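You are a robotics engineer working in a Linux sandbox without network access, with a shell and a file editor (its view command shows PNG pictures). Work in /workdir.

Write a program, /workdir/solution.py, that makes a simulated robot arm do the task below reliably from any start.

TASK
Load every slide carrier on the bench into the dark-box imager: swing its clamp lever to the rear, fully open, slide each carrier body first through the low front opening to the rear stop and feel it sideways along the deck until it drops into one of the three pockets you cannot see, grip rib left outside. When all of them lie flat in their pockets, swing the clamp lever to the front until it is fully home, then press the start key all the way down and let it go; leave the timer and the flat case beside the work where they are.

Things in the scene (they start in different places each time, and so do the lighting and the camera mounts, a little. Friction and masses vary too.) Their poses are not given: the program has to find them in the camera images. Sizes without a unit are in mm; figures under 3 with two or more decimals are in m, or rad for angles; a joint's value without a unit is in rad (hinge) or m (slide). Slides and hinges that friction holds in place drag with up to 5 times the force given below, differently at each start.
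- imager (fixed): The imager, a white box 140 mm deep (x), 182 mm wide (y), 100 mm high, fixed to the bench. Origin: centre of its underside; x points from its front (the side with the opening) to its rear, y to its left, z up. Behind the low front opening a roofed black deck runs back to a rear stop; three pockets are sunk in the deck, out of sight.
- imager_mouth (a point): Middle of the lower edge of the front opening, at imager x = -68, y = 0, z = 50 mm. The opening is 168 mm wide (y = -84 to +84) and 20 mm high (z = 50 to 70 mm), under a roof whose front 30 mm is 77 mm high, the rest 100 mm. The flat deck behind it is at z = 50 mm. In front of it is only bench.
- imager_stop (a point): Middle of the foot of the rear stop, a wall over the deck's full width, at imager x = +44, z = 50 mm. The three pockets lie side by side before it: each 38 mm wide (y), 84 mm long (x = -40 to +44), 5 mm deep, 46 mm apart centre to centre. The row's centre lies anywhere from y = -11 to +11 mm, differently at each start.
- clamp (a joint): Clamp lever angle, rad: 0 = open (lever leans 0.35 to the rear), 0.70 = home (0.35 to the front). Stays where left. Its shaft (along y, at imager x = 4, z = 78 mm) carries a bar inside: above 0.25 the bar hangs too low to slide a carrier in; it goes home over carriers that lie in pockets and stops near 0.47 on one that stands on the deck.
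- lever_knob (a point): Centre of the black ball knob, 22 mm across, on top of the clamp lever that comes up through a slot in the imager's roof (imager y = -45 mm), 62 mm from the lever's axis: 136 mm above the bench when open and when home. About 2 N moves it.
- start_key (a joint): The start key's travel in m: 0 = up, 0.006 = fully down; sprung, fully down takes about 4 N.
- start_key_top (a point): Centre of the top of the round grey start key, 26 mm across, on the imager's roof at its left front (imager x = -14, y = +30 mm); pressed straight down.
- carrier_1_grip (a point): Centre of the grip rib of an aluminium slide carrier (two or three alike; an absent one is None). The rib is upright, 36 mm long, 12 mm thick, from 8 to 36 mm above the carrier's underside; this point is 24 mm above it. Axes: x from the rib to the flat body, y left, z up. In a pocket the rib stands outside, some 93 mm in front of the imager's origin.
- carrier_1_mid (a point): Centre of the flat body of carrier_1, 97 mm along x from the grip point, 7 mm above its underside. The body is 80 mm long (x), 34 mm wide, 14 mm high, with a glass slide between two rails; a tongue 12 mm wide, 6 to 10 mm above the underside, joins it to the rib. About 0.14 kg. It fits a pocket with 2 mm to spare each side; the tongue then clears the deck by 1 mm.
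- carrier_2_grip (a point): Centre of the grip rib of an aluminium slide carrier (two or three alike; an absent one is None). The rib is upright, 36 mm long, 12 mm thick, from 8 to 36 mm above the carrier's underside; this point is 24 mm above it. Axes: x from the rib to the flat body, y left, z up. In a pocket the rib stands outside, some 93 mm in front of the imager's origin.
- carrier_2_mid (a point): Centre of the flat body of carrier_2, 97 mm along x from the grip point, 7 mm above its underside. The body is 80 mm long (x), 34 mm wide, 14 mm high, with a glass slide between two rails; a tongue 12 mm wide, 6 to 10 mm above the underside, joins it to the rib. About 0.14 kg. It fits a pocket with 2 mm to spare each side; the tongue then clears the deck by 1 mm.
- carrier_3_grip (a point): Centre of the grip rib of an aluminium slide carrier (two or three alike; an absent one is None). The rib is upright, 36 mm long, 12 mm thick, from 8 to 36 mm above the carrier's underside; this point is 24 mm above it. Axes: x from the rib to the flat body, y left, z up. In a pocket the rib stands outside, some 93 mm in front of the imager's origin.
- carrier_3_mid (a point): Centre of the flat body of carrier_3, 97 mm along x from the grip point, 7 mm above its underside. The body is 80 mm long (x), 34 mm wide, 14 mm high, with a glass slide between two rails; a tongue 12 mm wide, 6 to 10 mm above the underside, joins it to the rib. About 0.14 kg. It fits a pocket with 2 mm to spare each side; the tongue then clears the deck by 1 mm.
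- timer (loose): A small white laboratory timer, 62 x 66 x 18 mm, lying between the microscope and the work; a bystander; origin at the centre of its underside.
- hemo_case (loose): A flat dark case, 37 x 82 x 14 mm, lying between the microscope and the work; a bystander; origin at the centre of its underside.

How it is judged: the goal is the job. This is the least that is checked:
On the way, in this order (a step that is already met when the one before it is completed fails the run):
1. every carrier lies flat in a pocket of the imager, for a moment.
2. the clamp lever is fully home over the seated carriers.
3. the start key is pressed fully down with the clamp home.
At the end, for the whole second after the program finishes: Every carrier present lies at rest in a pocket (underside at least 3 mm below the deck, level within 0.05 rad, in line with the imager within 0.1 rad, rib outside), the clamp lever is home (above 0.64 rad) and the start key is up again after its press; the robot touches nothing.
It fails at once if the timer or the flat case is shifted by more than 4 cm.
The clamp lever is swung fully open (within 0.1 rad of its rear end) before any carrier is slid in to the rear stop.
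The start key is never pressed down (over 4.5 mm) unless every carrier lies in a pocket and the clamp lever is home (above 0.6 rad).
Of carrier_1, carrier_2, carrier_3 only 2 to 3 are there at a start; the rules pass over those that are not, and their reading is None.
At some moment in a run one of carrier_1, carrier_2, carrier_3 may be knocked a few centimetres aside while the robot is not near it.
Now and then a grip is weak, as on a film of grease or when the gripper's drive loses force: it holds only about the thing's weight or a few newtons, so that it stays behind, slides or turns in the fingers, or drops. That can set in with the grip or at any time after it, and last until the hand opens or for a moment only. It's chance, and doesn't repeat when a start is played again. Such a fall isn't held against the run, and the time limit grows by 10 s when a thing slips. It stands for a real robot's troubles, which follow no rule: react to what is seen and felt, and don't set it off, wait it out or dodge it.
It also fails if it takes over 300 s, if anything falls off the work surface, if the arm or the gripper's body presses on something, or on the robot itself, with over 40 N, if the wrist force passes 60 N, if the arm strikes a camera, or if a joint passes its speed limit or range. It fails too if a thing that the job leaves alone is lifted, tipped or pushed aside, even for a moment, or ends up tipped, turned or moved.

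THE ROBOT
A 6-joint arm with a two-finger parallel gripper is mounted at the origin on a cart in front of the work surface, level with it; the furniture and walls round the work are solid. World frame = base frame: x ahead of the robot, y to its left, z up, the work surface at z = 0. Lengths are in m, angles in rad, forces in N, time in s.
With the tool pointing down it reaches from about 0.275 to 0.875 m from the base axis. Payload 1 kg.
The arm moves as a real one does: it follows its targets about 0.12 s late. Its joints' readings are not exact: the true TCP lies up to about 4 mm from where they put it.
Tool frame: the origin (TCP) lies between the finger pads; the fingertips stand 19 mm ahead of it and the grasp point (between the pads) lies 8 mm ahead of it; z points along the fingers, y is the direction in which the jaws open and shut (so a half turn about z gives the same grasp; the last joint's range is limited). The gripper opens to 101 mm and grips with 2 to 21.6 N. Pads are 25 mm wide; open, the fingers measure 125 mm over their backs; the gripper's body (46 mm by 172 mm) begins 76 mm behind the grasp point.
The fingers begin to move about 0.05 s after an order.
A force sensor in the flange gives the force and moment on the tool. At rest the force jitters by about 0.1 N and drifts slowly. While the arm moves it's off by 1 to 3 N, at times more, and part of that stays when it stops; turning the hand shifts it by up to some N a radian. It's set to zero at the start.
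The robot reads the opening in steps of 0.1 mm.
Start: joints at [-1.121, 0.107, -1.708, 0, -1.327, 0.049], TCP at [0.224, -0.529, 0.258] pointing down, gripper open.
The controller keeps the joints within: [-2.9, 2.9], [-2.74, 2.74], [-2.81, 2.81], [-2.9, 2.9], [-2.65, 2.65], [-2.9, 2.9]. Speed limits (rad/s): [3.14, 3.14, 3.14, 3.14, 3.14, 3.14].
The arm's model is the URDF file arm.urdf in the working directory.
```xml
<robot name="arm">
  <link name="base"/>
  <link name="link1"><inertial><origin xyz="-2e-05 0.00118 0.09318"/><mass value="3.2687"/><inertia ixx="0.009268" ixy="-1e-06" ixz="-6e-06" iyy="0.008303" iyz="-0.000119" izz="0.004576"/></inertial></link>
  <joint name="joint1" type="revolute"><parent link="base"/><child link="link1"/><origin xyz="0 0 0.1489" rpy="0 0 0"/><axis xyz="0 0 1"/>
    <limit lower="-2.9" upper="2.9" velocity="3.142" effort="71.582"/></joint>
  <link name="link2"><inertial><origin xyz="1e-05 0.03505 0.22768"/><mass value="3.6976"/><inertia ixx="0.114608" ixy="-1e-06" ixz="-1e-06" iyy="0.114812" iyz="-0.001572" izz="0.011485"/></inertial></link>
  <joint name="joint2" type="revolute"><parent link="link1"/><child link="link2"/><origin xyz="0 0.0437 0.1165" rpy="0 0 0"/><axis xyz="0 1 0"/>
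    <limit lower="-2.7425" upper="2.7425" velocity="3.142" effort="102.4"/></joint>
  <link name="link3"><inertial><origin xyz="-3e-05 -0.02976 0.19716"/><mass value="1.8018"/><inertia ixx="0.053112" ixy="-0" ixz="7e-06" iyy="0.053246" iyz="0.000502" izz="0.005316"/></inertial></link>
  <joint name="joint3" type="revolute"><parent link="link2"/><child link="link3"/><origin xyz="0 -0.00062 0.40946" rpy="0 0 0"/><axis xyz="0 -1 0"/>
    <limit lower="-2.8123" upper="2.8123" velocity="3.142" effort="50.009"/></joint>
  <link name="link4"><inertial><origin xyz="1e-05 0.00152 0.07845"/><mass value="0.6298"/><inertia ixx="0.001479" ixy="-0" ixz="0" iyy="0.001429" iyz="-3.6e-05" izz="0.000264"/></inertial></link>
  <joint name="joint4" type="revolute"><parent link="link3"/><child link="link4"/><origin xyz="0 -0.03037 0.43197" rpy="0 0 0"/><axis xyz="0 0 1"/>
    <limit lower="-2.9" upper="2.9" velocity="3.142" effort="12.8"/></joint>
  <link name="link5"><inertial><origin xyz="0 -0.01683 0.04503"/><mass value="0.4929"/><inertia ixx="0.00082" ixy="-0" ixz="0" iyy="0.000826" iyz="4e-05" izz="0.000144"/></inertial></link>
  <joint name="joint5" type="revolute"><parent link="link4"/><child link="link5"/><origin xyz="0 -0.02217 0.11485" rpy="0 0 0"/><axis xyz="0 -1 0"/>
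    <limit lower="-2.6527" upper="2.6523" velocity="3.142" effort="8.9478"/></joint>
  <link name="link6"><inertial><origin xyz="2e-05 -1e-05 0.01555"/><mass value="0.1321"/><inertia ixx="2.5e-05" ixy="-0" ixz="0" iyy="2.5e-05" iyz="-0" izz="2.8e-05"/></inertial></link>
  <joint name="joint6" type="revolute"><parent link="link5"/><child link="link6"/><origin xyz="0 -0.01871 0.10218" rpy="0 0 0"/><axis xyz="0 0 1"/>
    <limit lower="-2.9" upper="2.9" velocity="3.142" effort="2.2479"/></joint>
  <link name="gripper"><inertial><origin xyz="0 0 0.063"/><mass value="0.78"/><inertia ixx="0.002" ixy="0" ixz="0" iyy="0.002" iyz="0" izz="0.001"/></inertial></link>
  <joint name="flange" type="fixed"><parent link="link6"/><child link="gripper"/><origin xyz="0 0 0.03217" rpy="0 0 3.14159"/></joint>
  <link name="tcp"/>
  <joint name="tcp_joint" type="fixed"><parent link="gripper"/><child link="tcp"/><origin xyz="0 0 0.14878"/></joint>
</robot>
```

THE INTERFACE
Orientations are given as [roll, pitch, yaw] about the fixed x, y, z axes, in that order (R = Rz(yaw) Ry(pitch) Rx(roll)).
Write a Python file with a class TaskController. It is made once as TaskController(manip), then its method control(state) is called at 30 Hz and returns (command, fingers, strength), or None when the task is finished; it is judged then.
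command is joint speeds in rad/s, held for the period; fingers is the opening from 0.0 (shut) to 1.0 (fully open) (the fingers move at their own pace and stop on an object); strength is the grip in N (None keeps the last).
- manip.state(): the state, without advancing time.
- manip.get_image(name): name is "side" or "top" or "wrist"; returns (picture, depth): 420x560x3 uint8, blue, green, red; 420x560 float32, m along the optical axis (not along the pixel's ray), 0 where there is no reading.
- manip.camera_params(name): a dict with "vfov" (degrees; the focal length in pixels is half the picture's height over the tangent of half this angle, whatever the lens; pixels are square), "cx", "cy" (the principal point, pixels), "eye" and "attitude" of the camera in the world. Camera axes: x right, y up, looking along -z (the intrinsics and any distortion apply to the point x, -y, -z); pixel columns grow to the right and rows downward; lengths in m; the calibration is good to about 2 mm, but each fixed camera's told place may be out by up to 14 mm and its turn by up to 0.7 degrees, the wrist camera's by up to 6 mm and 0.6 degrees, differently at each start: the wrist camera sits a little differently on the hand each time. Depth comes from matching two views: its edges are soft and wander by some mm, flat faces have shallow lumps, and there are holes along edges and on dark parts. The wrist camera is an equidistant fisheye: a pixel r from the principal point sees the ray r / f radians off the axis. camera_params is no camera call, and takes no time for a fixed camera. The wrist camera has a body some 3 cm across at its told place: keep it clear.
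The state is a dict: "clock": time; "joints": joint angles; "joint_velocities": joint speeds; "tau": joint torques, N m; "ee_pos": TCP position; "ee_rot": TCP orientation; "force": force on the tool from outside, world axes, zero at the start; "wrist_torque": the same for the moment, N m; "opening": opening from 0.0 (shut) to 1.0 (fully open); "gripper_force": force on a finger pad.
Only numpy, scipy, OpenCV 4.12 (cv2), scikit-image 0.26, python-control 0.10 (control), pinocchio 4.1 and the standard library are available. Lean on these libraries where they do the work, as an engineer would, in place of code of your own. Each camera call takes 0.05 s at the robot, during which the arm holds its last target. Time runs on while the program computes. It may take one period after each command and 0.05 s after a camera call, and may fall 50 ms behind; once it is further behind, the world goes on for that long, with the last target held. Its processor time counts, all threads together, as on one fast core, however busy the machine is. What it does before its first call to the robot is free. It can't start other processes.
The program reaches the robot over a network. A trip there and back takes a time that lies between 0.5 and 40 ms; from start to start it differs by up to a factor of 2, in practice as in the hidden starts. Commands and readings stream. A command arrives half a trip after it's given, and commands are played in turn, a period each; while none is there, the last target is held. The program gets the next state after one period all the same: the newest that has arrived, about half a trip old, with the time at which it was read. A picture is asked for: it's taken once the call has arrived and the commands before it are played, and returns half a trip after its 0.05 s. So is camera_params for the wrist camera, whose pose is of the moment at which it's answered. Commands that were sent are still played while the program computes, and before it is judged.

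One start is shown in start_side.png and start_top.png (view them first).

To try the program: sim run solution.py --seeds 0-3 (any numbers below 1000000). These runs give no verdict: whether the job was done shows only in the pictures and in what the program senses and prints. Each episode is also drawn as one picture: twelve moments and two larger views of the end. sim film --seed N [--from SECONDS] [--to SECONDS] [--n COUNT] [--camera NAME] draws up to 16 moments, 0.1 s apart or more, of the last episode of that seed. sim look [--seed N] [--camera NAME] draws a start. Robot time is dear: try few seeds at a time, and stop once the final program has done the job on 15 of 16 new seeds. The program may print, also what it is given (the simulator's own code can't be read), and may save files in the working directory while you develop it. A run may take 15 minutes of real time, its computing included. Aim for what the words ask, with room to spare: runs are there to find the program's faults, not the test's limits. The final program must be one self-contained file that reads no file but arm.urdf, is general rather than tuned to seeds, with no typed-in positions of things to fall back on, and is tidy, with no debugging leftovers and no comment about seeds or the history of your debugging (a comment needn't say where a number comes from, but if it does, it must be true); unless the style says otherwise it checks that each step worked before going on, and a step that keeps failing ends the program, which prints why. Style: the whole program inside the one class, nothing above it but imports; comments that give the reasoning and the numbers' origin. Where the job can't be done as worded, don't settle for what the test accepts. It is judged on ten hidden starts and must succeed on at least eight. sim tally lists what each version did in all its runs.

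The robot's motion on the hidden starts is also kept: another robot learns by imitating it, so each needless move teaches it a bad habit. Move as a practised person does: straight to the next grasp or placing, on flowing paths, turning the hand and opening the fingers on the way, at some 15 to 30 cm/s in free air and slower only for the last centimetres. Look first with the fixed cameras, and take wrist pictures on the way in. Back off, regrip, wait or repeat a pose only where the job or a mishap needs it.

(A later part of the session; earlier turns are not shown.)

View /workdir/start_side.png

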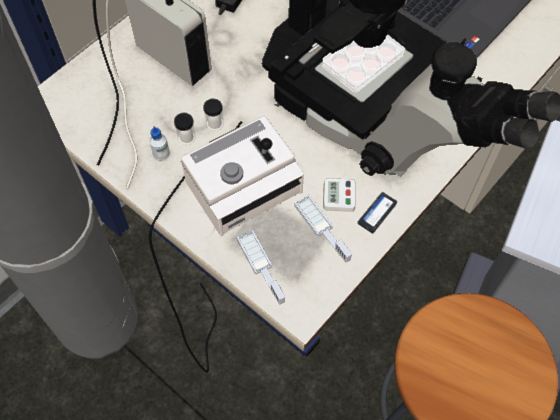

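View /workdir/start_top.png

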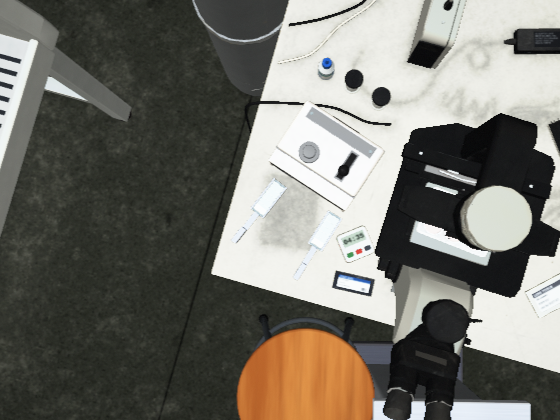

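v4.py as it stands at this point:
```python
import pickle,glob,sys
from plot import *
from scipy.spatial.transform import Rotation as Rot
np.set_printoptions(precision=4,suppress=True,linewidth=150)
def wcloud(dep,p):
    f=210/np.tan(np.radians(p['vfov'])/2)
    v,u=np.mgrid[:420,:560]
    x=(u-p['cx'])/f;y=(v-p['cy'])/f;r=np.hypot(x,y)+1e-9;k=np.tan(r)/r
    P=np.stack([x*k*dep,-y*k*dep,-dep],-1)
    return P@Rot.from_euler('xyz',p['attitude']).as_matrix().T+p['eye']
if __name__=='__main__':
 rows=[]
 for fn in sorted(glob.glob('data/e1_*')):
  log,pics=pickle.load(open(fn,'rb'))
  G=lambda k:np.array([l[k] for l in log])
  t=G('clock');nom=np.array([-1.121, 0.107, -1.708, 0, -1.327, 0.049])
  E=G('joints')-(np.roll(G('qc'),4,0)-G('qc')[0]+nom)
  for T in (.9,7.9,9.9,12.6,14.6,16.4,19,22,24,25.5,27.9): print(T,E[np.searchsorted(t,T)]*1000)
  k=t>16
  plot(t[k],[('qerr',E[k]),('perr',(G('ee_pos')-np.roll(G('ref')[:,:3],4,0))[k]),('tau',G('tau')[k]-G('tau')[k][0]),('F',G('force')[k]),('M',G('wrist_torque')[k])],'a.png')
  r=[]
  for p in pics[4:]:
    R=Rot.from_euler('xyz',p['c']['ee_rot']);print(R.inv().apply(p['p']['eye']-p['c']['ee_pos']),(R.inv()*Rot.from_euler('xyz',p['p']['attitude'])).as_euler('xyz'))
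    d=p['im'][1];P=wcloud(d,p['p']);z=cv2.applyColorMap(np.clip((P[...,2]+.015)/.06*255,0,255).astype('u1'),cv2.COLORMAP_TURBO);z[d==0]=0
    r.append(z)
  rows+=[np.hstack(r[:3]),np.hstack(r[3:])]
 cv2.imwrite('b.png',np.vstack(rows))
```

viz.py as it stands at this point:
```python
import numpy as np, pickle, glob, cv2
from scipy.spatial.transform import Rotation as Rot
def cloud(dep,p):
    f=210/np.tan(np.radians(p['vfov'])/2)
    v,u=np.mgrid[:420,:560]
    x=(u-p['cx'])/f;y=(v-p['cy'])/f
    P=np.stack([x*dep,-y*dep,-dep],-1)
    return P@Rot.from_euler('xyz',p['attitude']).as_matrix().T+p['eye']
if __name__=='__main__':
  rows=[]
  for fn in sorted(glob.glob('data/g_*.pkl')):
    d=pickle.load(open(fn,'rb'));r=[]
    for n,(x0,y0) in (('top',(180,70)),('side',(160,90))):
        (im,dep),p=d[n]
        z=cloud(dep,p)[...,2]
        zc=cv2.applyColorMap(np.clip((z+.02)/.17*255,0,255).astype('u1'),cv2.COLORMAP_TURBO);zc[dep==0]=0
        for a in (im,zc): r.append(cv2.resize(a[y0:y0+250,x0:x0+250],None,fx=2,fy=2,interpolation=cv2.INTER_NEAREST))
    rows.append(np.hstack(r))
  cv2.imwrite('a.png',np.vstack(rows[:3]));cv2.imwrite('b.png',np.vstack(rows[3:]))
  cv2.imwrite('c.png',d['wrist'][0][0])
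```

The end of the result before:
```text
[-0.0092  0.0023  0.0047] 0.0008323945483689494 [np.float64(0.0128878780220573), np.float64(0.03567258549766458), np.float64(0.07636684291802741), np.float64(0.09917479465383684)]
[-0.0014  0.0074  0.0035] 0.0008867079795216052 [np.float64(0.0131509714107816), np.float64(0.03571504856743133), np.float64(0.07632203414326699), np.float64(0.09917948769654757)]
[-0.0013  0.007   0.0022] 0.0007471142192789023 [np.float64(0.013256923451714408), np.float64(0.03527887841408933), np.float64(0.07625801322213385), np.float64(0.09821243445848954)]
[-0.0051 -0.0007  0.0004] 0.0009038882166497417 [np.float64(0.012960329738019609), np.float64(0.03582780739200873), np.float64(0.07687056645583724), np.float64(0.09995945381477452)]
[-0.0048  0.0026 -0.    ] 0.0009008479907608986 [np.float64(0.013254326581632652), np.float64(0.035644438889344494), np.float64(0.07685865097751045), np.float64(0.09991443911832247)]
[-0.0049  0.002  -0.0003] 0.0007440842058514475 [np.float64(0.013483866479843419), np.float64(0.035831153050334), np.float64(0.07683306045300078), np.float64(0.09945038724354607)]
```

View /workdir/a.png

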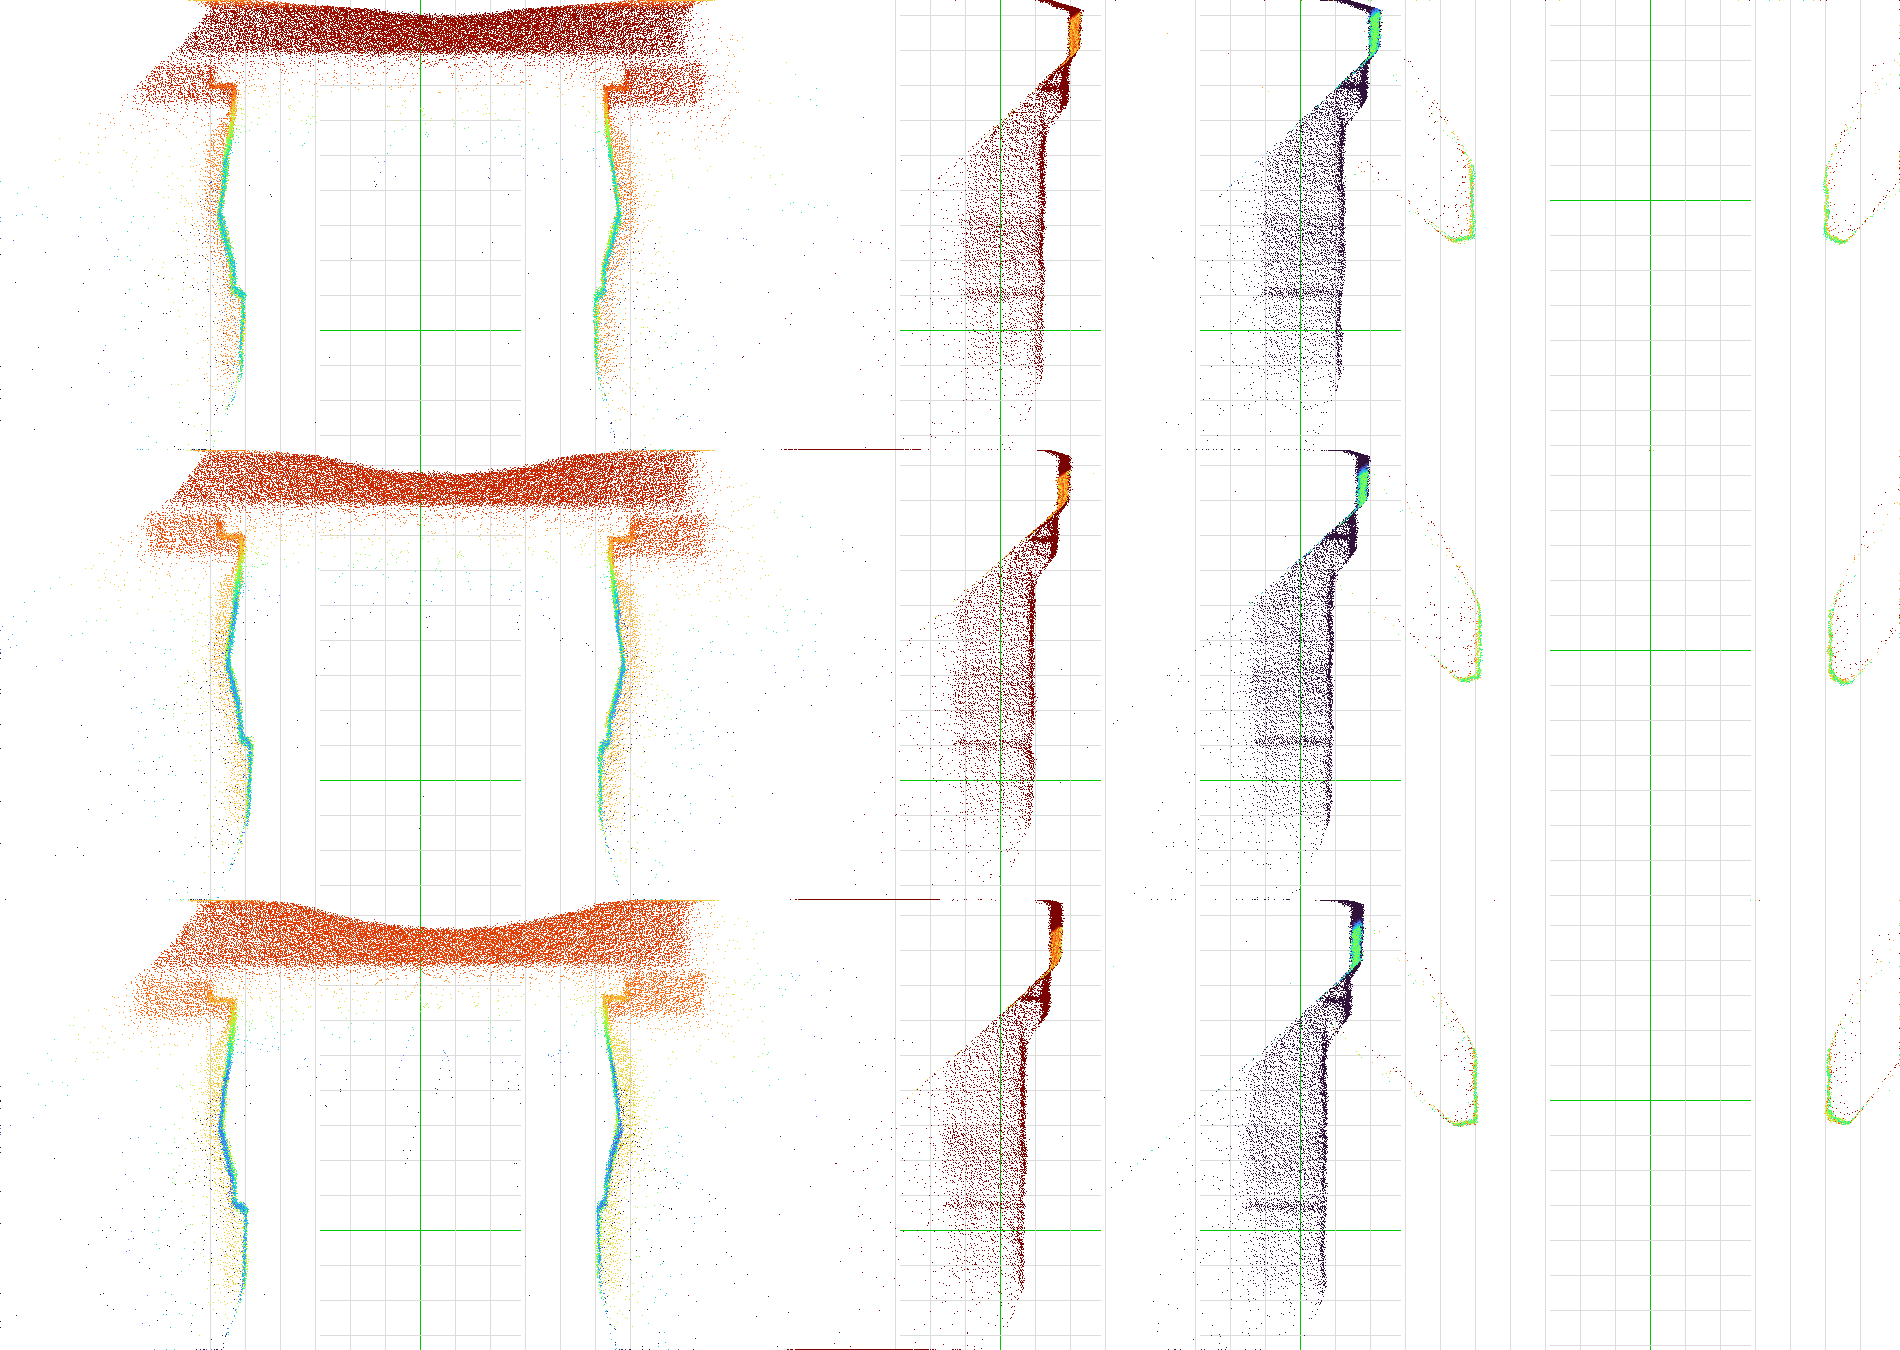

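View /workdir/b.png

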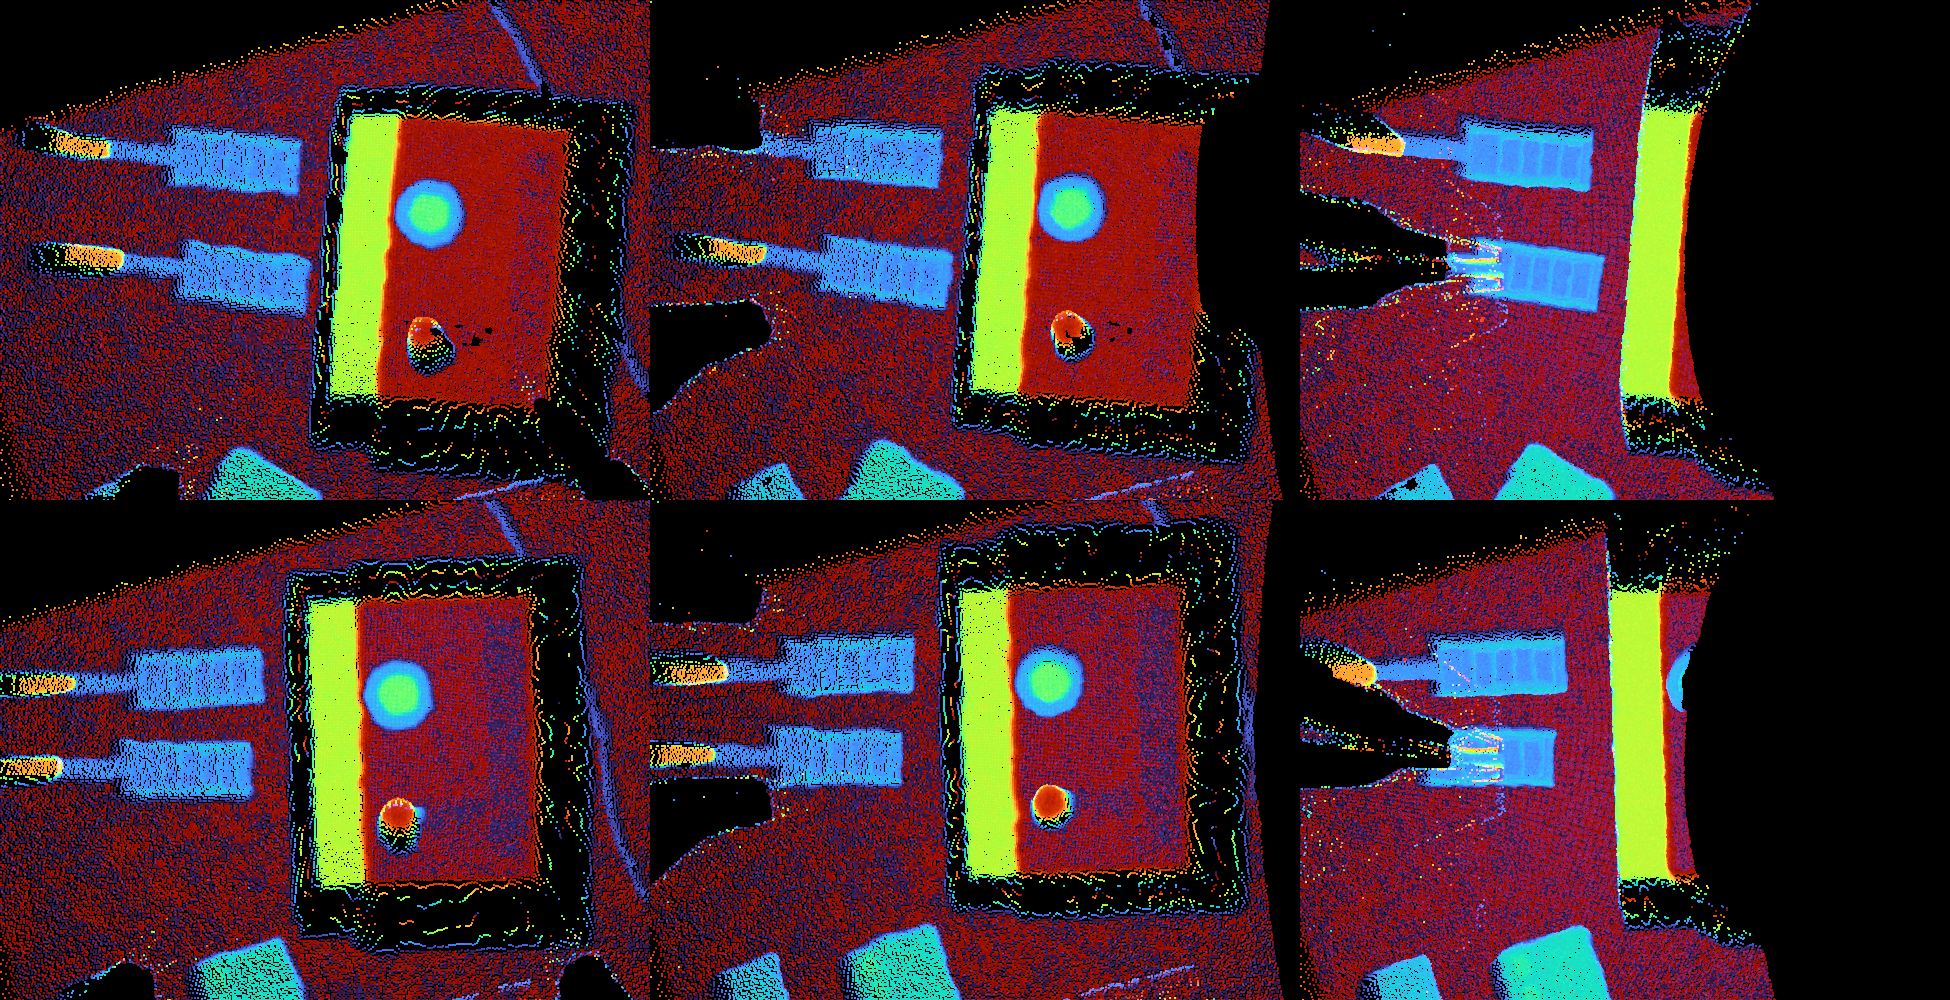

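```bash
cd /workdir; cat > v6.py <<'E'
from v4 import *
from viz import cloud
out=[]
for fn in sorted(glob.glob('data/e1_*'))[:1]:
  log,pics=pickle.load(open(fn,'rb'))
  for sel in ((4,5,6,7),(0,),(1,)):
    H=np.full((600,600),-1.)
    for i in sel:
      p=pics[i];dep=p['im'][1];P=(wcloud if p['n']=='wrist' else cloud)(dep,p['p'])
      g=np.maximum(cv2.dilate(dep,np.ones((3,3)))-dep,dep-cv2.erode(dep,np.ones((3,3))))
      m=(dep>0)&(g<(.006 if p['n']=='wrist' else .02))
      if p['n']=='wrist': m&=np.linalg.norm(P-p['c']['ee_pos']-[0,0,.05],axis=-1)>.115
      P=P[m];r=((.8-P[:,0])*1000).astype(int);k=((.55-P[:,1])*1000).astype(int);ok=(r>=0)&(r<600)&(k>=0)&(k<600)
      np.maximum.at(H,(r[ok],k[ok]),P[ok,2])
    H=cv2.dilate(H,np.ones((3,3)))
    Z=cv2.applyColorMap(np.clip(H/.5*255,0,255).astype('u1'),cv2.COLORMAP_TURBO);Z[H<-.05]=255
    for i in range(0,600,50):
      cv2.line(Z,(i,0),(i,699),(90,90,90),1);cv2.line(Z,(0,i),(699,i),(90,90,90),1)
      cv2.putText(Z,'%.2f'%(.55-i*.001),(i,12),0,.4,(0,0,255));cv2.putText(Z,'%.2f'%(.8-i*.001),(0,i),0,.4,(0,0,255))
    out.append(Z)
    print((H[100:400:20,360:460:10]*1000).astype(int))
cv2.imwrite('a.png',np.hstack(out))
E
python3 v6.py
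```

View /workdir/a.png

```text
[[-1000 -1000 -1000 -1000     3     3     4     3     3     3]
 [-1000 -1000 -1000 -1000 -1000 -1000 -1000     3     3     4]
 [  104   104   104 -1000 -1000 -1000 -1000 -1000 -1000     2]
 [  103   104   104 -1000 -1000 -1000 -1000 -1000     2     2]
 [  104   103 -1000 -1000 -1000 -1000   195   219     5     4]
 [-1000 -1000 -1000 -1000     4     3   211   213   213   209]
 [-1000 -1000 -1000     4     4   198   200   199   200   205]
 [-1000     3     3     5   193   200   200   200   200   207]
 [    3     5     6     5   200   200   200   199   207   206]
 [    5     5     4   198   199   200   199   200   207   204]
 [   18    20     7   200   198   201   201   206   206     5]
 [   23    22   199   201   200   198   201   203   204   203]
 [   21   191   201   201   199   197     6   200   201   107]
 [   22    16 -1000   197   197   201   201   200   108     7]
 [    7     8     7    77    81    95    95    94 -1000 -1000]]
[[-1000 -1000 -1000     3     0     0     0    -5     4     5]
 [-1000 -1000 -1000 -1000 -1000     6     0     2   182   199]
 [  102   103   105    86 -1000     9    -1     1   202   200]
 [  101   104 -1000 -1000     6    -1   226   228 -1000 -1000]
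 [   98 -1000     7     3     2     0     3     3   216   216]
 [   11    -3     2    -1     2     1   189   197   200   210]
 [   -2    -4     1    -4    -6     2   210 -1000 -1000 -1000]
 [    5     0    -2     2    -2   357   359   358   349   337]
 [    9     3     2     2   362   360 -1000 -1000   360   355]
 [    2     3    -2     0   202   199   201   358   359   361]
 [   16    19     7    -1 -1000   197   199 -1000   205   221]
 [   25    20    15 -1000   197 -1000 -1000   205   202   203]
 [   24    21   199   203   201 -1000   203   201   201   200]
 [   18     8     7    79    88    95 -1000   194 -1000   199]
 [   10    10    10    14    52    80    90   210   235   236]]
[[-1000 -1000 -1000 -1000 -1000 -1000 -1000 -1000 -1000 -1000]
 [   63    55 -1000 -1000 -1000 -1000 -1000 -1000 -1000 -1000]
 [   79    73 -1000 -1000 -1000 -1000 -1000   181   180   180]
 [-1000 -1000 -1000 -1000 -1000   194   163 -1000   193   189]
 [   76 -1000 -1000 -1000 -1000   192   199 -1000   -16   -15]
 [-1000 -1000 -1000 -1000 -1000   179   193   192   185   191]
 [-1000 -1000    -7   -16   -21   183   -19   -16   182   -19]
 [   -1   -14 -1000   -21   181   181   182   -17   182   184]
 [  -16   -20   -16   178   336   336   338   340   336   336]
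 [  -18   -21   -20   153   340   344   -16   340   340   338]
 [  -12 -1000   -18   -18   -16   178   -17   186   341   343]
 [   -1    -4    -8 -1000   -21   183   186   -20   181   194]
 [    1 -1000   184   185   182   182   186    23    47   183]
 [ -795   -10   177   185   185    66    68   185   186   182]
 [  -15   -12   -19    58    65    69 -1000   163   183  -790]]
```

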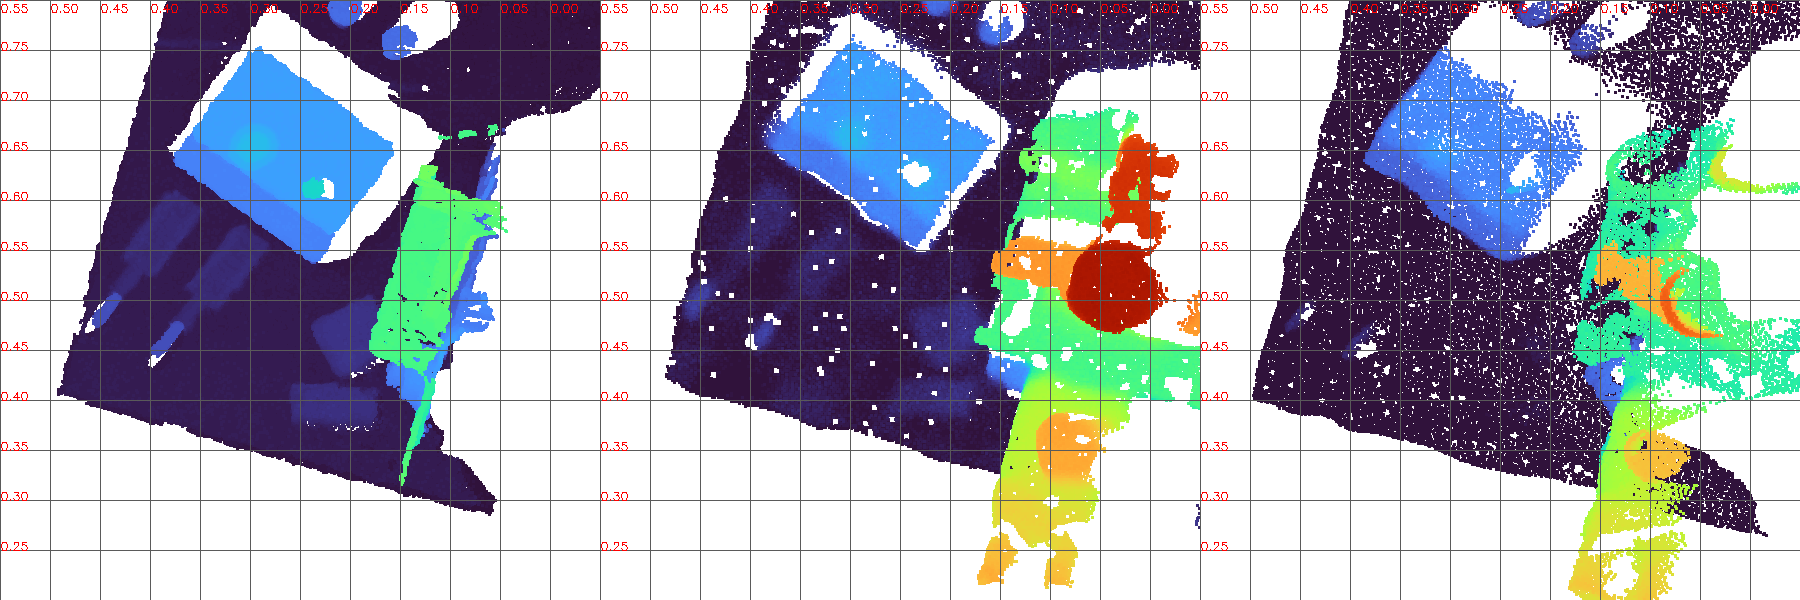

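```bash
cd /workdir; cat > p_head.txt <<'E'
from types import SimpleNamespace

import cv2
import numpy as np
import pinocchio as pin
from scipy.optimize import least_squares
from scipy.spatial.transform import Rotation


class TaskController:
E
cat > p_see.txt <<'E'
    # ------------------------------------------------------------------ pictures

    def lens(self, params, fisheye):
        """Intrinsics, and each pixel's ray (camera axes) scaled to a depth of 1."""
        f = 210 / np.tan(np.radians(params["vfov"]) / 2)
        rows, cols = np.mgrid[:420, :560]
        x, y = (cols - params["cx"]) / f, (rows - params["cy"]) / f
        if fisheye:
            angle = np.hypot(x, y) + 1e-9
            x, y = x * np.tan(angle) / angle, y * np.tan(angle) / angle
        rays = np.dstack([x, -y, -np.ones_like(x)]).astype(np.float32)
        return SimpleNamespace(f=f, cx=params["cx"], cy=params["cy"], fisheye=fisheye, rays=rays)

    def calibrate_mount(self, depth):
        """Shift the wrist camera's told place until the open fingers appear where they are."""
        near = (depth > 0) & (depth < 0.2)
        points = self.lenses["wrist"].rays[near] * depth[near, None]
        points = points @ self.mount.rotation.T + self.mount.translation
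        x, y, z = points[(abs(abs(points[:, 1]) - 0.055) < 0.015) & (abs(points[:, 2] + 0.022) < 0.028)].T
        self.require(len(x) > 500, "the wrist camera does not show the fingers")
        edge = np.percentile(x, 90)
        inner = (x < edge - 0.005) & (x > edge - 0.016)
        fit = least_squares(
            lambda d: abs(y[inner] - d[0]) - np.interp(z[inner] - d[1], *self.FINGER_PROFILE),
            [0.0, 0.0], loss="soft_l1", f_scale=0.0005)
        dy, dz = fit.x
        face = abs(y - dy) - np.interp(z - dz, *self.FINGER_PROFILE) > 0.002
        dx = np.median(x[face & (x > edge - 0.004)]) - self.FINGER_EDGE
        self.mount.translation -= np.array([dx, dy, dz])

    def level(self, lens, depth, camera, pivot):
        """Turn a depth picture into heights over the bench.

        The bench plane is fitted in the picture itself and the camera is turned about `pivot`
        until that plane is level, which takes out its tilt and height errors. The view's
        `floor` is the bench's z in the arm's own coordinates.
        """
        points = (lens.rays[::4, ::4] * depth[::4, ::4, None])[depth[::4, ::4] > 0]
        points = points @ camera.rotation.T + camera.translation
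        if self.imager is not None:
            points = points[np.linalg.norm(points[:, :2] - self.imager[:2], axis=1) < 0.35]
        counts, edges = np.histogram(points[:, 2], np.arange(-0.04, 0.041, 0.004))
        basis = np.c_[points[:, :2] - pivot[:2], np.ones(len(points))]
        plane = np.array([0, 0, edges[counts.argmax()] + 0.002])
        for band in (0.008, 0.006, 0.004, 0.003) if lens.fisheye else (0.015, 0.010, 0.007, 0.006):
            on = abs(points[:, 2] - basis @ plane) < band
            self.require(on.sum() > 200, "the bench is not in the picture")
            plane = np.linalg.lstsq(basis[on], points[on, 2], rcond=None)[0]
        turn = pin.exp3(np.array([-plane[1], plane[0], 0]))
        rotation = turn @ camera.rotation
        eye = pivot + turn @ (camera.translation - pivot) - [0, 0, plane[2]]
        height = (lens.rays @ rotation[2].astype(np.float32)) * depth + np.float32(eye[2])
        height[depth == 0] = np.nan
        return SimpleNamespace(lens=lens, depth=depth, rotation=rotation, eye=eye, height=height,
                               floor=plane[2])

    def cloud(self, view, chosen):
        """The points (x, y, height) of the chosen pixels."""
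        return (view.lens.rays[chosen] * view.depth[chosen, None]) @ view.rotation.T + view.eye

    def height_towards(self, view, xy, z):
        """The height of what the camera sees when it looks at (xy, z); NaN for no reading.

        It equals z where there is a surface, is lower past an edge, higher behind an occluder.
        """
        ray = np.dstack([xy, np.broadcast_to(z, xy.shape[:2])]) - view.eye
        x, y, back = np.moveaxis(ray @ view.rotation, 2, 0)
        radius = np.hypot(x, y) + 1e-9
        scale = view.lens.f * (np.arctan2(radius, -back) / radius if view.lens.fisheye else -1 / back)
        return cv2.remap(view.height, np.float32(view.lens.cx + x * scale),
                         np.float32(view.lens.cy - y * scale), cv2.INTER_LINEAR, borderValue=np.nan)

    @staticmethod
    def place(pose, xy):
        """Points given in the planar frame pose = (x, y, yaw), in that frame's parent."""
        c, s = np.cos(pose[2]), np.sin(pose[2])
        return np.asarray(xy) @ np.array([[c, s], [-s, c]]) + pose[:2]

    @staticmethod
    def local(pose, xy):
        """The inverse of place."""
        c, s = np.cos(pose[2]), np.sin(pose[2])
        return (np.asarray(xy) - pose[:2]) @ np.array([[c, -s], [s, c]])

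    @staticmethod
    def grid(x0, x1, y0, y1, step):
        return np.stack(np.meshgrid(np.arange(x0, x1 + 1e-9, step), np.arange(y0, y1 + 1e-9, step),
                                    indexing="ij"), axis=2)

    def fit_outline(self, view, pose, outline, reach, lift=lambda x: 0.0):
        """Refine a planar pose so that a model's top edges lie on the height steps seen.

        `outline` lists edges (x0, y0, x1, y1, z), counter-clockwise; each is searched for within
        `reach` along its normal. Blur eats about equally into all edges, so a common margin is
        fitted too. `lift(x)` raises the model. Returns the pose and the share of edges found.
        """
        spots, normals, tops = [], [], []
        for x0, y0, x1, y1, z in outline:
            length = np.hypot(x1 - x0, y1 - y0)
            share = np.arange(0.003, length - 0.0029, 0.002) / length
            spots.append(np.c_[x0 + share * (x1 - x0), y0 + share * (y1 - y0)])
            normals += [((y1 - y0) / length, (x0 - x1) / length)] * len(share)
            tops += [z] * len(share)
        spots, normals = np.vstack(spots), np.array(normals)
        tops = (tops + lift(spots[:, 0]))[:, None]
        basis = np.c_[normals, spots[:, 0] * normals[:, 1] - spots[:, 1] * normals[:, 0], np.ones(len(spots))]
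        drop, scatter = (0.004, 0.0008) if view.lens.fisheye else (0.008, 0.003)
        for span in (reach, reach, 0.6 * reach):
            steps = np.linspace(-span, span, 33)
            probes = spots[:, None] + normals[:, None] * steps[:, None]
            rise = self.height_towards(view, self.place(pose, probes), tops) - tops
            on_top = abs(rise) < drop
            last = len(steps) - 1 - on_top[:, ::-1].argmax(axis=1)
            beyond = (rise < -drop) & (np.arange(len(steps)) > last[:, None])
            found = on_top.any(axis=1) & beyond.any(axis=1) & ~(rise > 2 * drop).any(axis=1)
            if found.sum() < 12:
                return pose, 0.0
            weight = found * 1.0
            for _ in range(4):
                # The small ridge term keeps a direction that no edge constrains where it is.
                normal = basis.T @ (basis * weight[:, None]) + np.diag([0.1, 0.1, 1e-4, 1.0])
                move = np.linalg.solve(normal, basis.T @ (weight * steps[last]))
                miss = steps[last] - basis @ move
                weight = found / (1 + (miss / scatter) ** 2)
            pose = np.r_[self.place(pose, move[:2]), pose[2] + move[2]]
        return pose, np.mean(found & (abs(miss) < 2.5 * scatter))

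    def find_imager(self, view):
        """The imager's pose (x, y, yaw): a roof of the right size with the low ledge before it."""
        step = 0.003
        if self.imager is None:
            cells = self.grid(0.2, 0.95, -0.6, 0.7, step)
        else:
            cells = self.grid(-0.16, 0.16, -0.16, 0.16, step) + self.imager[:2]
        roof = abs(self.height_towards(view, cells, self.ROOF) - self.ROOF) < 0.009
        roof = cv2.morphologyEx(roof.astype(np.uint8), cv2.MORPH_CLOSE, np.ones((3, 3)))
        roof = cv2.morphologyEx(roof, cv2.MORPH_OPEN, np.ones((3, 3)))
        best, best_share = None, 0.4
        for contour in cv2.findContours(roof, cv2.RETR_EXTERNAL, cv2.CHAIN_APPROX_SIMPLE)[0]:
            (col, row), (a, b), angle = cv2.minAreaRect(contour)
            if abs(max(a, b) * step - 0.180) > 0.025 or abs(min(a, b) * step - 0.106) > 0.025:
                continue
            centre = cells[0, 0] + step * np.array([row, col])
            across = -np.radians(angle) + (np.pi / 2 if a < b else 0)
            for yaw in (across, across + np.pi):
                yaw = (yaw + np.pi) % (2 * np.pi) - np.pi
                pose = np.r_[self.place(np.r_[centre, yaw], [-0.015, 0]), yaw]
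                ledge = self.place(pose, self.grid(-0.060, -0.048, -0.07, 0.07, 0.004))
                if np.mean(abs(self.height_towards(view, ledge, self.LEDGE) - self.LEDGE) < 0.01) > 0.5:
                    pose, share = self.fit_outline(view, pose, self.IMAGER_OUTLINE, 0.012)
                    if share > best_share:
                        best, best_share = pose, share
        return best

    def find_carriers(self, view, imager):
        """The carriers lying on the bench, as (x, y, yaw) of the grip point in the imager's frame.

        Every patch at body height is tried at every heading against body, tongue, rib and the
        bare bench round them. Hidden cells count neither way. The flat case has the size of a
        body, so tongue and rib must be seen as well.
        """
        step = 0.002
        cells = self.grid(-0.40, 0.06, -0.28, 0.28, step)
        spots = self.place(imager, cells)
        low, high = (self.height_towards(view, spots, z) for z in (self.BODY_TOP, self.RIB_TOP))
        raised = np.where(low < 0.045, np.clip((low - 0.006) / 0.003, -1, 1), 0).astype(np.float32)
        body = np.where((low > 0.020) & (low < 0.045), 0, raised)
        rib = np.where(high < 0.045, np.clip((high - 0.017) / 0.004, -1, 1), 0).astype(np.float32)
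        ring = [(x, y) for x in np.arange(-0.032, 0.04, 0.016) for y in (-0.021, 0.021)]
        ring += [(0.045, -0.008), (0.045, 0.008)] + [(x, y) for x in (-0.047, -0.062) for y in (-0.013, 0.013)]
        parts = ((body, self.grid(-0.035, 0.035, -0.013, 0.013, 0.013).reshape(-1, 2)),
                 (-raised, np.array(ring)),
                 (raised, self.grid(-0.072, -0.048, 0, 0, 0.008).reshape(-1, 2)),
                 (rib, self.grid(-0.109, -0.085, 0, 0, 0.006).reshape(-1, 2)))
        centres = cv2.blur(body, (11, 11)) > 0.6
        margin = 56
        centres[:margin] = centres[-margin:] = centres[:, :margin] = centres[:, -margin:] = False
        index = np.flatnonzero(centres)
        headings = np.radians(np.arange(-90, 91, 4))
        scores = np.zeros((len(parts), len(headings), len(index)), np.float32)
        for k, (layer, samples) in enumerate(parts):
            for j, heading in enumerate(headings):
                shifts = np.rint(self.place(np.array([0, 0, heading]), samples) / step).astype(int)
                scores[k, j] = layer.ravel()[index + (shifts @ [layer.shape[1], 1])[:, None]].mean(axis=0)
        total = np.tensordot([1.5, 1.5, 0.5, 0.5], scores, 1) / 4
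        total[(scores[2] + scores[3] < 0.5) | (scores[3] < -0.2)] = 0
        middles, carriers = cells.reshape(-1, 2)[index], []
        while total.size and total.max() > 0.5 and len(carriers) < 3:
            j, i = np.unravel_index(total.argmax(), total.shape)
            pose = np.r_[self.place(np.r_[middles[i], headings[j]], [-0.097, 0]), headings[j]]
            total[:, (abs(self.local(pose, middles) - [0.097, 0]) < [0.06, 0.026]).all(axis=1)] = 0
            if view.lens.fisheye:
                world = np.r_[self.place(imager, pose[:2]), imager[2] + pose[2]]
                world, _ = self.fit_outline(view, world, self.CARRIER_OUTLINE, 0.005)
                pose = np.r_[self.local(imager, world[:2]), world[2] - imager[2]]
            carriers.append(pose)
        return carriers

    def knob_centre(self, angle):
        """The knob's (x, z) in the imager's frame at a clamp angle."""
        return 0.004 + 0.062 * np.sin(0.35 - angle), 0.078 + 0.062 * np.cos(0.35 - angle)

    def clamp_angle(self, view):
        """The clamp angle that puts a 22 mm ball under the points seen over the roof, or None."""
        points = self.cloud(view, (view.height > 0.140) & (view.height < 0.156))
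        points[:, :2] = self.local(self.imager, points[:, :2]) - [0, self.LEVER_Y]
        points = points[(abs(points[:, 1]) < 0.012) & (abs(points[:, 0] - 0.004) < 0.036)]
        angles = np.arange(-0.15, 0.85, 0.005)
        x, z = self.knob_centre(angles[:, None])
        miss = np.sqrt((points[:, 0] - x) ** 2 + points[:, 1] ** 2 + (points[:, 2] - z) ** 2) - 0.0105
        support = np.exp(-(miss / 0.0015) ** 2).sum(axis=1)
        return angles[support.argmax()] if support.max() > 15 else None
E
cat > p_const.txt <<'E'
    ROOF, LEDGE, BODY_TOP, RIB_TOP, LEVER_Y = 0.100, 0.077, 0.013, 0.036, -0.045
    FINGER_PROFILE = ([-0.060, -0.033, -0.012, -0.010, 0.008], [0.053, 0.057, 0.0525, 0.0505, 0.0505])
    FINGER_EDGE = 0.011
    IMAGER_OUTLINE = ((-0.068, 0.091, -0.068, -0.091, LEDGE), (-0.068, -0.091, -0.040, -0.091, LEDGE),
                      (-0.040, 0.091, -0.068, 0.091, LEDGE), (-0.038, 0.091, -0.038, -0.091, ROOF),
                      (-0.038, -0.091, 0.070, -0.091, ROOF), (0.070, -0.091, 0.070, 0.091, ROOF),
                      (0.070, 0.091, -0.038, 0.091, ROOF))
    CARRIER_OUTLINE = ((0.057, -0.017, 0.137, -0.017, BODY_TOP), (0.137, -0.017, 0.137, 0.017, BODY_TOP),
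                       (0.137, 0.017, 0.057, 0.017, BODY_TOP), (0.057, 0.017, 0.057, 0.007, BODY_TOP),
                       (0.057, -0.007, 0.057, -0.017, BODY_TOP), (0.022, -0.006, 0.055, -0.006, 0.010),
                       (0.055, 0.006, 0.022, 0.006, 0.010), (-0.018, -0.006, 0.018, -0.006, RIB_TOP),
                       (0.018, -0.006, 0.018, 0.006, RIB_TOP), (0.018, 0.006, -0.018, 0.006, RIB_TOP))
    def require(s,c,m): assert c,m
E
cat p_head.txt p_const.txt p_see.txt > see.py
cat > t1.py <<'E'
from see import *
import pickle,glob,time
np.set_printoptions(precision=1,suppress=True,linewidth=170)
cv2.setNumThreads(1)
def SE(p,r): return pin.SE3(Rotation.from_euler('xyz',r).as_matrix(),np.array(p))
def fixed(c,im,p):
    c.imager=None;t=time.time();v=c.level(c.lens(p,False),im[1],SE(p['eye'],p['attitude']),p['eye']);I=c.find_imager(v);t1=time.time()
    C=c.find_carriers(v,I);print(' fixed',I*1000,[k*1000 for k in sorted(C,key=lambda k:k[1])],'%.3f %.3f'%(t1-t,time.time()-t1));return I
for fn in sorted(glob.glob('data/g_*')):
    d=pickle.load(open(fn,'rb'));c=TaskController()
    for n in('top','side'): fixed(c,*d[n])
    im,p=d['wrist'];c.lenses={'wrist':c.lens(p,True)};c.mount=SE([.0755,.0075,-.1281],[2.852,.0012,1.5699]);c.calibrate_mount(im[1]);print((c.mount.translation-[.0755,.0075,-.1281])*1000)
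for fn in sorted(glob.glob('data/e1_*')):
    log,pics=pickle.load(open(fn,'rb'));c=TaskController();c.imager=fixed(c,pics[0]['im'],pics[0]['p'])
    c.lenses={'wrist':c.lens(pics[2]['p'],True)}
    for k in (2,3,4,5):
        c.mount=SE([.0755,.0075,-.1281],[2.852,.0012,1.5699]);c.calibrate_mount(pics[k]['im'][1]);print((c.mount.translation-[.0755,.0075,-.1281])*1000)
    for p in pics[4:]:
        T=SE(p['a']['ee_pos'],p['a']['ee_rot']);t=time.time()
        v=c.level(c.lenses['wrist'],p['im'][1],T*c.mount,T.translation);t1=time.time();I=c.find_imager(v);t2=time.time()
        if I is not None and p is pics[4]:c.imager=I
        I2,sh=c.fit_outline(v,c.imager,c.IMAGER_OUTLINE,.008);t3=time.time()
        C=c.find_carriers(v,c.imager);t4=time.time()
        print('%.1f'%(v.floor*1000),I if I is None else I*1000,I2*1000,'%.2f'%sh,c.clamp_angle(v),[k*1000 for k in sorted(C,key=lambda k:k[1])],np.diff([t,t1,t2,t3,t4])*1000)
        P=c.cloud(v,(v.height>.114)&(v.height<.13));P[:,:2]=c.local(I2,P[:,:2]);P=P[np.hypot(P[:,0]+.014,P[:,1]-.03)<.02]
        if len(P):print('    key',P.mean(0)*1000,np.median(P[:,2])*1000)
E
OMP_NUM_THREADS=1 python3 t1.py
```

```text
Traceback (most recent call last):
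  File "/workdir/t1.py", line 11, in <module>
    for n in('top','side'): fixed(c,*d[n])
                            ~~~~~^^^^^^^^^
  File "/workdir/t1.py", line 7, in fixed
    c.imager=None;t=time.time();v=c.level(c.lens(p,False),im[1],SE(p['eye'],p['attitude']),p['eye']);I=c.find_imager(v);t1=time.time()
                                                                                                       ~~~~~~~~~~~~~^^^
  File "/workdir/see.py", line 173, in find_imager
    pose, share = self.fit_outline(view, pose, self.IMAGER_OUTLINE, 0.012)
                  ~~~~~~~~~~~~~~~~^^^^^^^^^^^^^^^^^^^^^^^^^^^^^^^^^^^^^^^^
  File "/workdir/see.py", line 128, in fit_outline
    tops = (tops + lift(spots[:, 0]))[:, None]
            ~~~~~^~~~~~~~~~~~~~~~~~~
TypeError: can only concatenate list (not "float") to list
```

```bash
cd /workdir; sed -i 's/tops = (tops + lift/tops = (np.array(tops) + lift/' p_see.txt; cat p_head.txt p_const.txt p_see.txt > see.py; OMP_NUM_THREADS=1 python3 t1.py
```

```text
 fixed [ 642.5  266.6 -567.6] [array([-242.5,  -90.1,  104.7]), array([-226.9,  -12.6,  -34.9]), array([-222.9,   42.6,   34.9])] 0.089 0.051
 fixed [ 628.7  283.7 -581.7] [array([-236.9,  -87.4,   34.9]), array([-236.9,  -14.6,  -34.9]), array([-224.9,   38.6,   34.9])] 0.059 0.053
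[-0.8  0.3  0.4]
 fixed [ 661.2  263.4 -626.3] [array([-220.5,  -11.9, -104.7]), array([-232.5,   56.1, -104.7])] 0.095 0.043
 fixed [ 652.7  276.5 -629.9] [array([-210.5,  -13.9, -104.7])] 0.066 0.039
[ 2.3 -1.6  0.9]
 fixed [ 644.4  267.6 -616.3] [array([-242.5,   -3.9, -104.7]), array([-248.9,   51.4,  -34.9])] 0.054 0.042
 fixed [ 643.2  283.2 -558.1] [array([-218.9,  -64.6,  -34.9]), array([-232.5,    4.1, -104.7]), array([-239.5,   72.8, -174.5])] 0.057 0.055
[ 4.4 -0.1 -3.5]
 fixed [ 643.   294.1 -524.8] [array([-238.5,   -9.9, -104.7]), array([-232.9,   34.6,   34.9])] 0.062 0.052
 fixed [ 644.7  293.7 -513.2] [array([-230.9,   34.6,   34.9])] 0.064 0.045
[ 1.8  4.6 -1.6]
 fixed [ 653.8  281.9 -581. ] [array([-240.5,  -18.1,  104.7])] 0.056 0.041
 fixed [ 654.6  284.2 -590. ] [array([-236.9,  -80.6,  -34.9]), array([-236.5,  -19.9, -104.7])] 0.061 0.044
[-4.  -0.8 -6.2]
 fixed [ 651.4  277.4 -631.6] [array([-218.9,  -79.4,   34.9]), array([-236.9,  -17.4,   34.9]), array([-220.9,   44.6,   34.9])] 0.062 0.049
 fixed [ 664.3  274.6 -584. ] [array([-222.9,  -77.4,   34.9]), array([-232.9,   -8.6,  -34.9]), array([-238.5,   54.1, -104.7])] 0.058 0.040
[-1.4  0.3 -7.2]
 fixed [ 661.2  263.4 -626.3] [array([-220.5,  -11.9, -104.7]), array([-232.5,   56.1, -104.7])] 0.302 0.033
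[ 2.4 -1.6  1. ]
[ 2.3 -1.6  0.4]
[ 2.3 -1.6  1.3]
[ 2.3 -1.6  2.1]
2.4 [ 646.9  265.7 -630.9] [ 646.7  265.1 -633.3] 0.79 0.6000000000000006 [array([-220.8,  -12.9,  -68.3]), array([-230.7,   53.5,  -12. ])] [ 7.8  9.7  6.  62. ]
    key [-12.4  30.4 119.3] 119.99571387272154
1.7 [ 648.5  265.2 -632.6] [ 647.8  263.7 -630.6] 0.70 0.5250000000000006 [array([-219.8,  -13.2,  -57.6]), array([-230.4,   53.9,  -12.8])] [10.2 16.8 15.1 58.8]
    key [-13.2  30.7 120. ] 120.62360776731357
1.7 [ 646.4  267.4 -624.7] [ 647.8  267.6 -624.1] 0.56 0.5800000000000006 [array([-221.4,  -12.3,  -60.6]), array([-233.8,   54.2,   -3.7])] [ 7.1 16.7 10.6 60.8]
    key [-13.   29.  119.8] 120.4502965608917
1.0 None [ 645.4  267.7 -629.9] 0.24 None [array([-223.4,  -13.8,  -62.7]), array([-236.2,   53.2,  -12. ])] [ 9.2  2.3 11.  60.2]
0.6 None [ 646.9  265.7 -630.9] 0.00 None [array([-222.8,  -13.9,  -60.3]), array([-236.1,   52.8,  -10.5])] [ 7.5  1.9  3.1 50.5]
0.5 None [ 645.2  267.6 -628.8] 0.47 None [array([-222.3,  -12.9,  -64.4]), array([-233.8,   53.3,   -8.3])] [ 8.5  2.3 11.3 58.7]
 fixed [ 643.   294.1 -524.8] [array([-238.5,   -9.9, -104.7]), array([-232.9,   34.6,   34.9])] 0.113 0.044
[ 1.9  4.6 -1.5]
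[ 1.9  4.5 -1.4]
[ 1.9  4.7 -1.6]
[ 1.9  4.6 -1.7]
1.6 [ 645.4  281.5 -520.6] [ 645.5  281.4 -520.7] 0.78 0.6650000000000007 [array([-242.9,   -8.6,  -44.7]), array([-233.3,   43. ,    3. ])] [ 9.6 15.8 12.  63.2]
    key [-13.6  29.9 120.1] 121.08780064888478
1.6 [ 646.2  281.1 -517.1] [ 646.4  281.3 -517.1] 0.80 0.6650000000000007 [array([-241.7,   -8.6,  -40.7]), array([-233. ,   41.4,   18.9])] [10.2 15.8 11.9 60.7]
    key [-13.3  29.2 120.5] 121.20627764467523
1.6 [ 644.9  281.7 -518.1] [ 644.9  281.6 -518.1] 0.80 0.6800000000000007 [array([-243.1,   -8.1,  -44. ]), array([-234.5,   41.6,   25.3])] [ 9.3 15.4 11.6 63.7]
    key [-13.5  30.6 120.3] 121.29123482507251
1.6 None [ 641.4  281.9 -522.9] 0.28 None [array([-243.8,   -9.4,  -40.3]), array([-235.7,   41.3,   17.5])] [ 9.8  2.3 11.4 59.1]
1.5 None [ 639.5  278.3 -537.8] 0.09 None [array([-244.7,   -9.6,  -39.1]), array([-236.9,   40.8,   19.5])] [ 9.6  2.4 11.5 60. ]
1.6 None [ 641.8  282.  -517.7] 0.52 None [array([-234.1,   -9.8,  -33.5]), array([-234.5,   41.7,   13.9])] [10.6  2.9 12.3 65.1]
    key [-23.   33.1 115.6] 115.4518104116945
```

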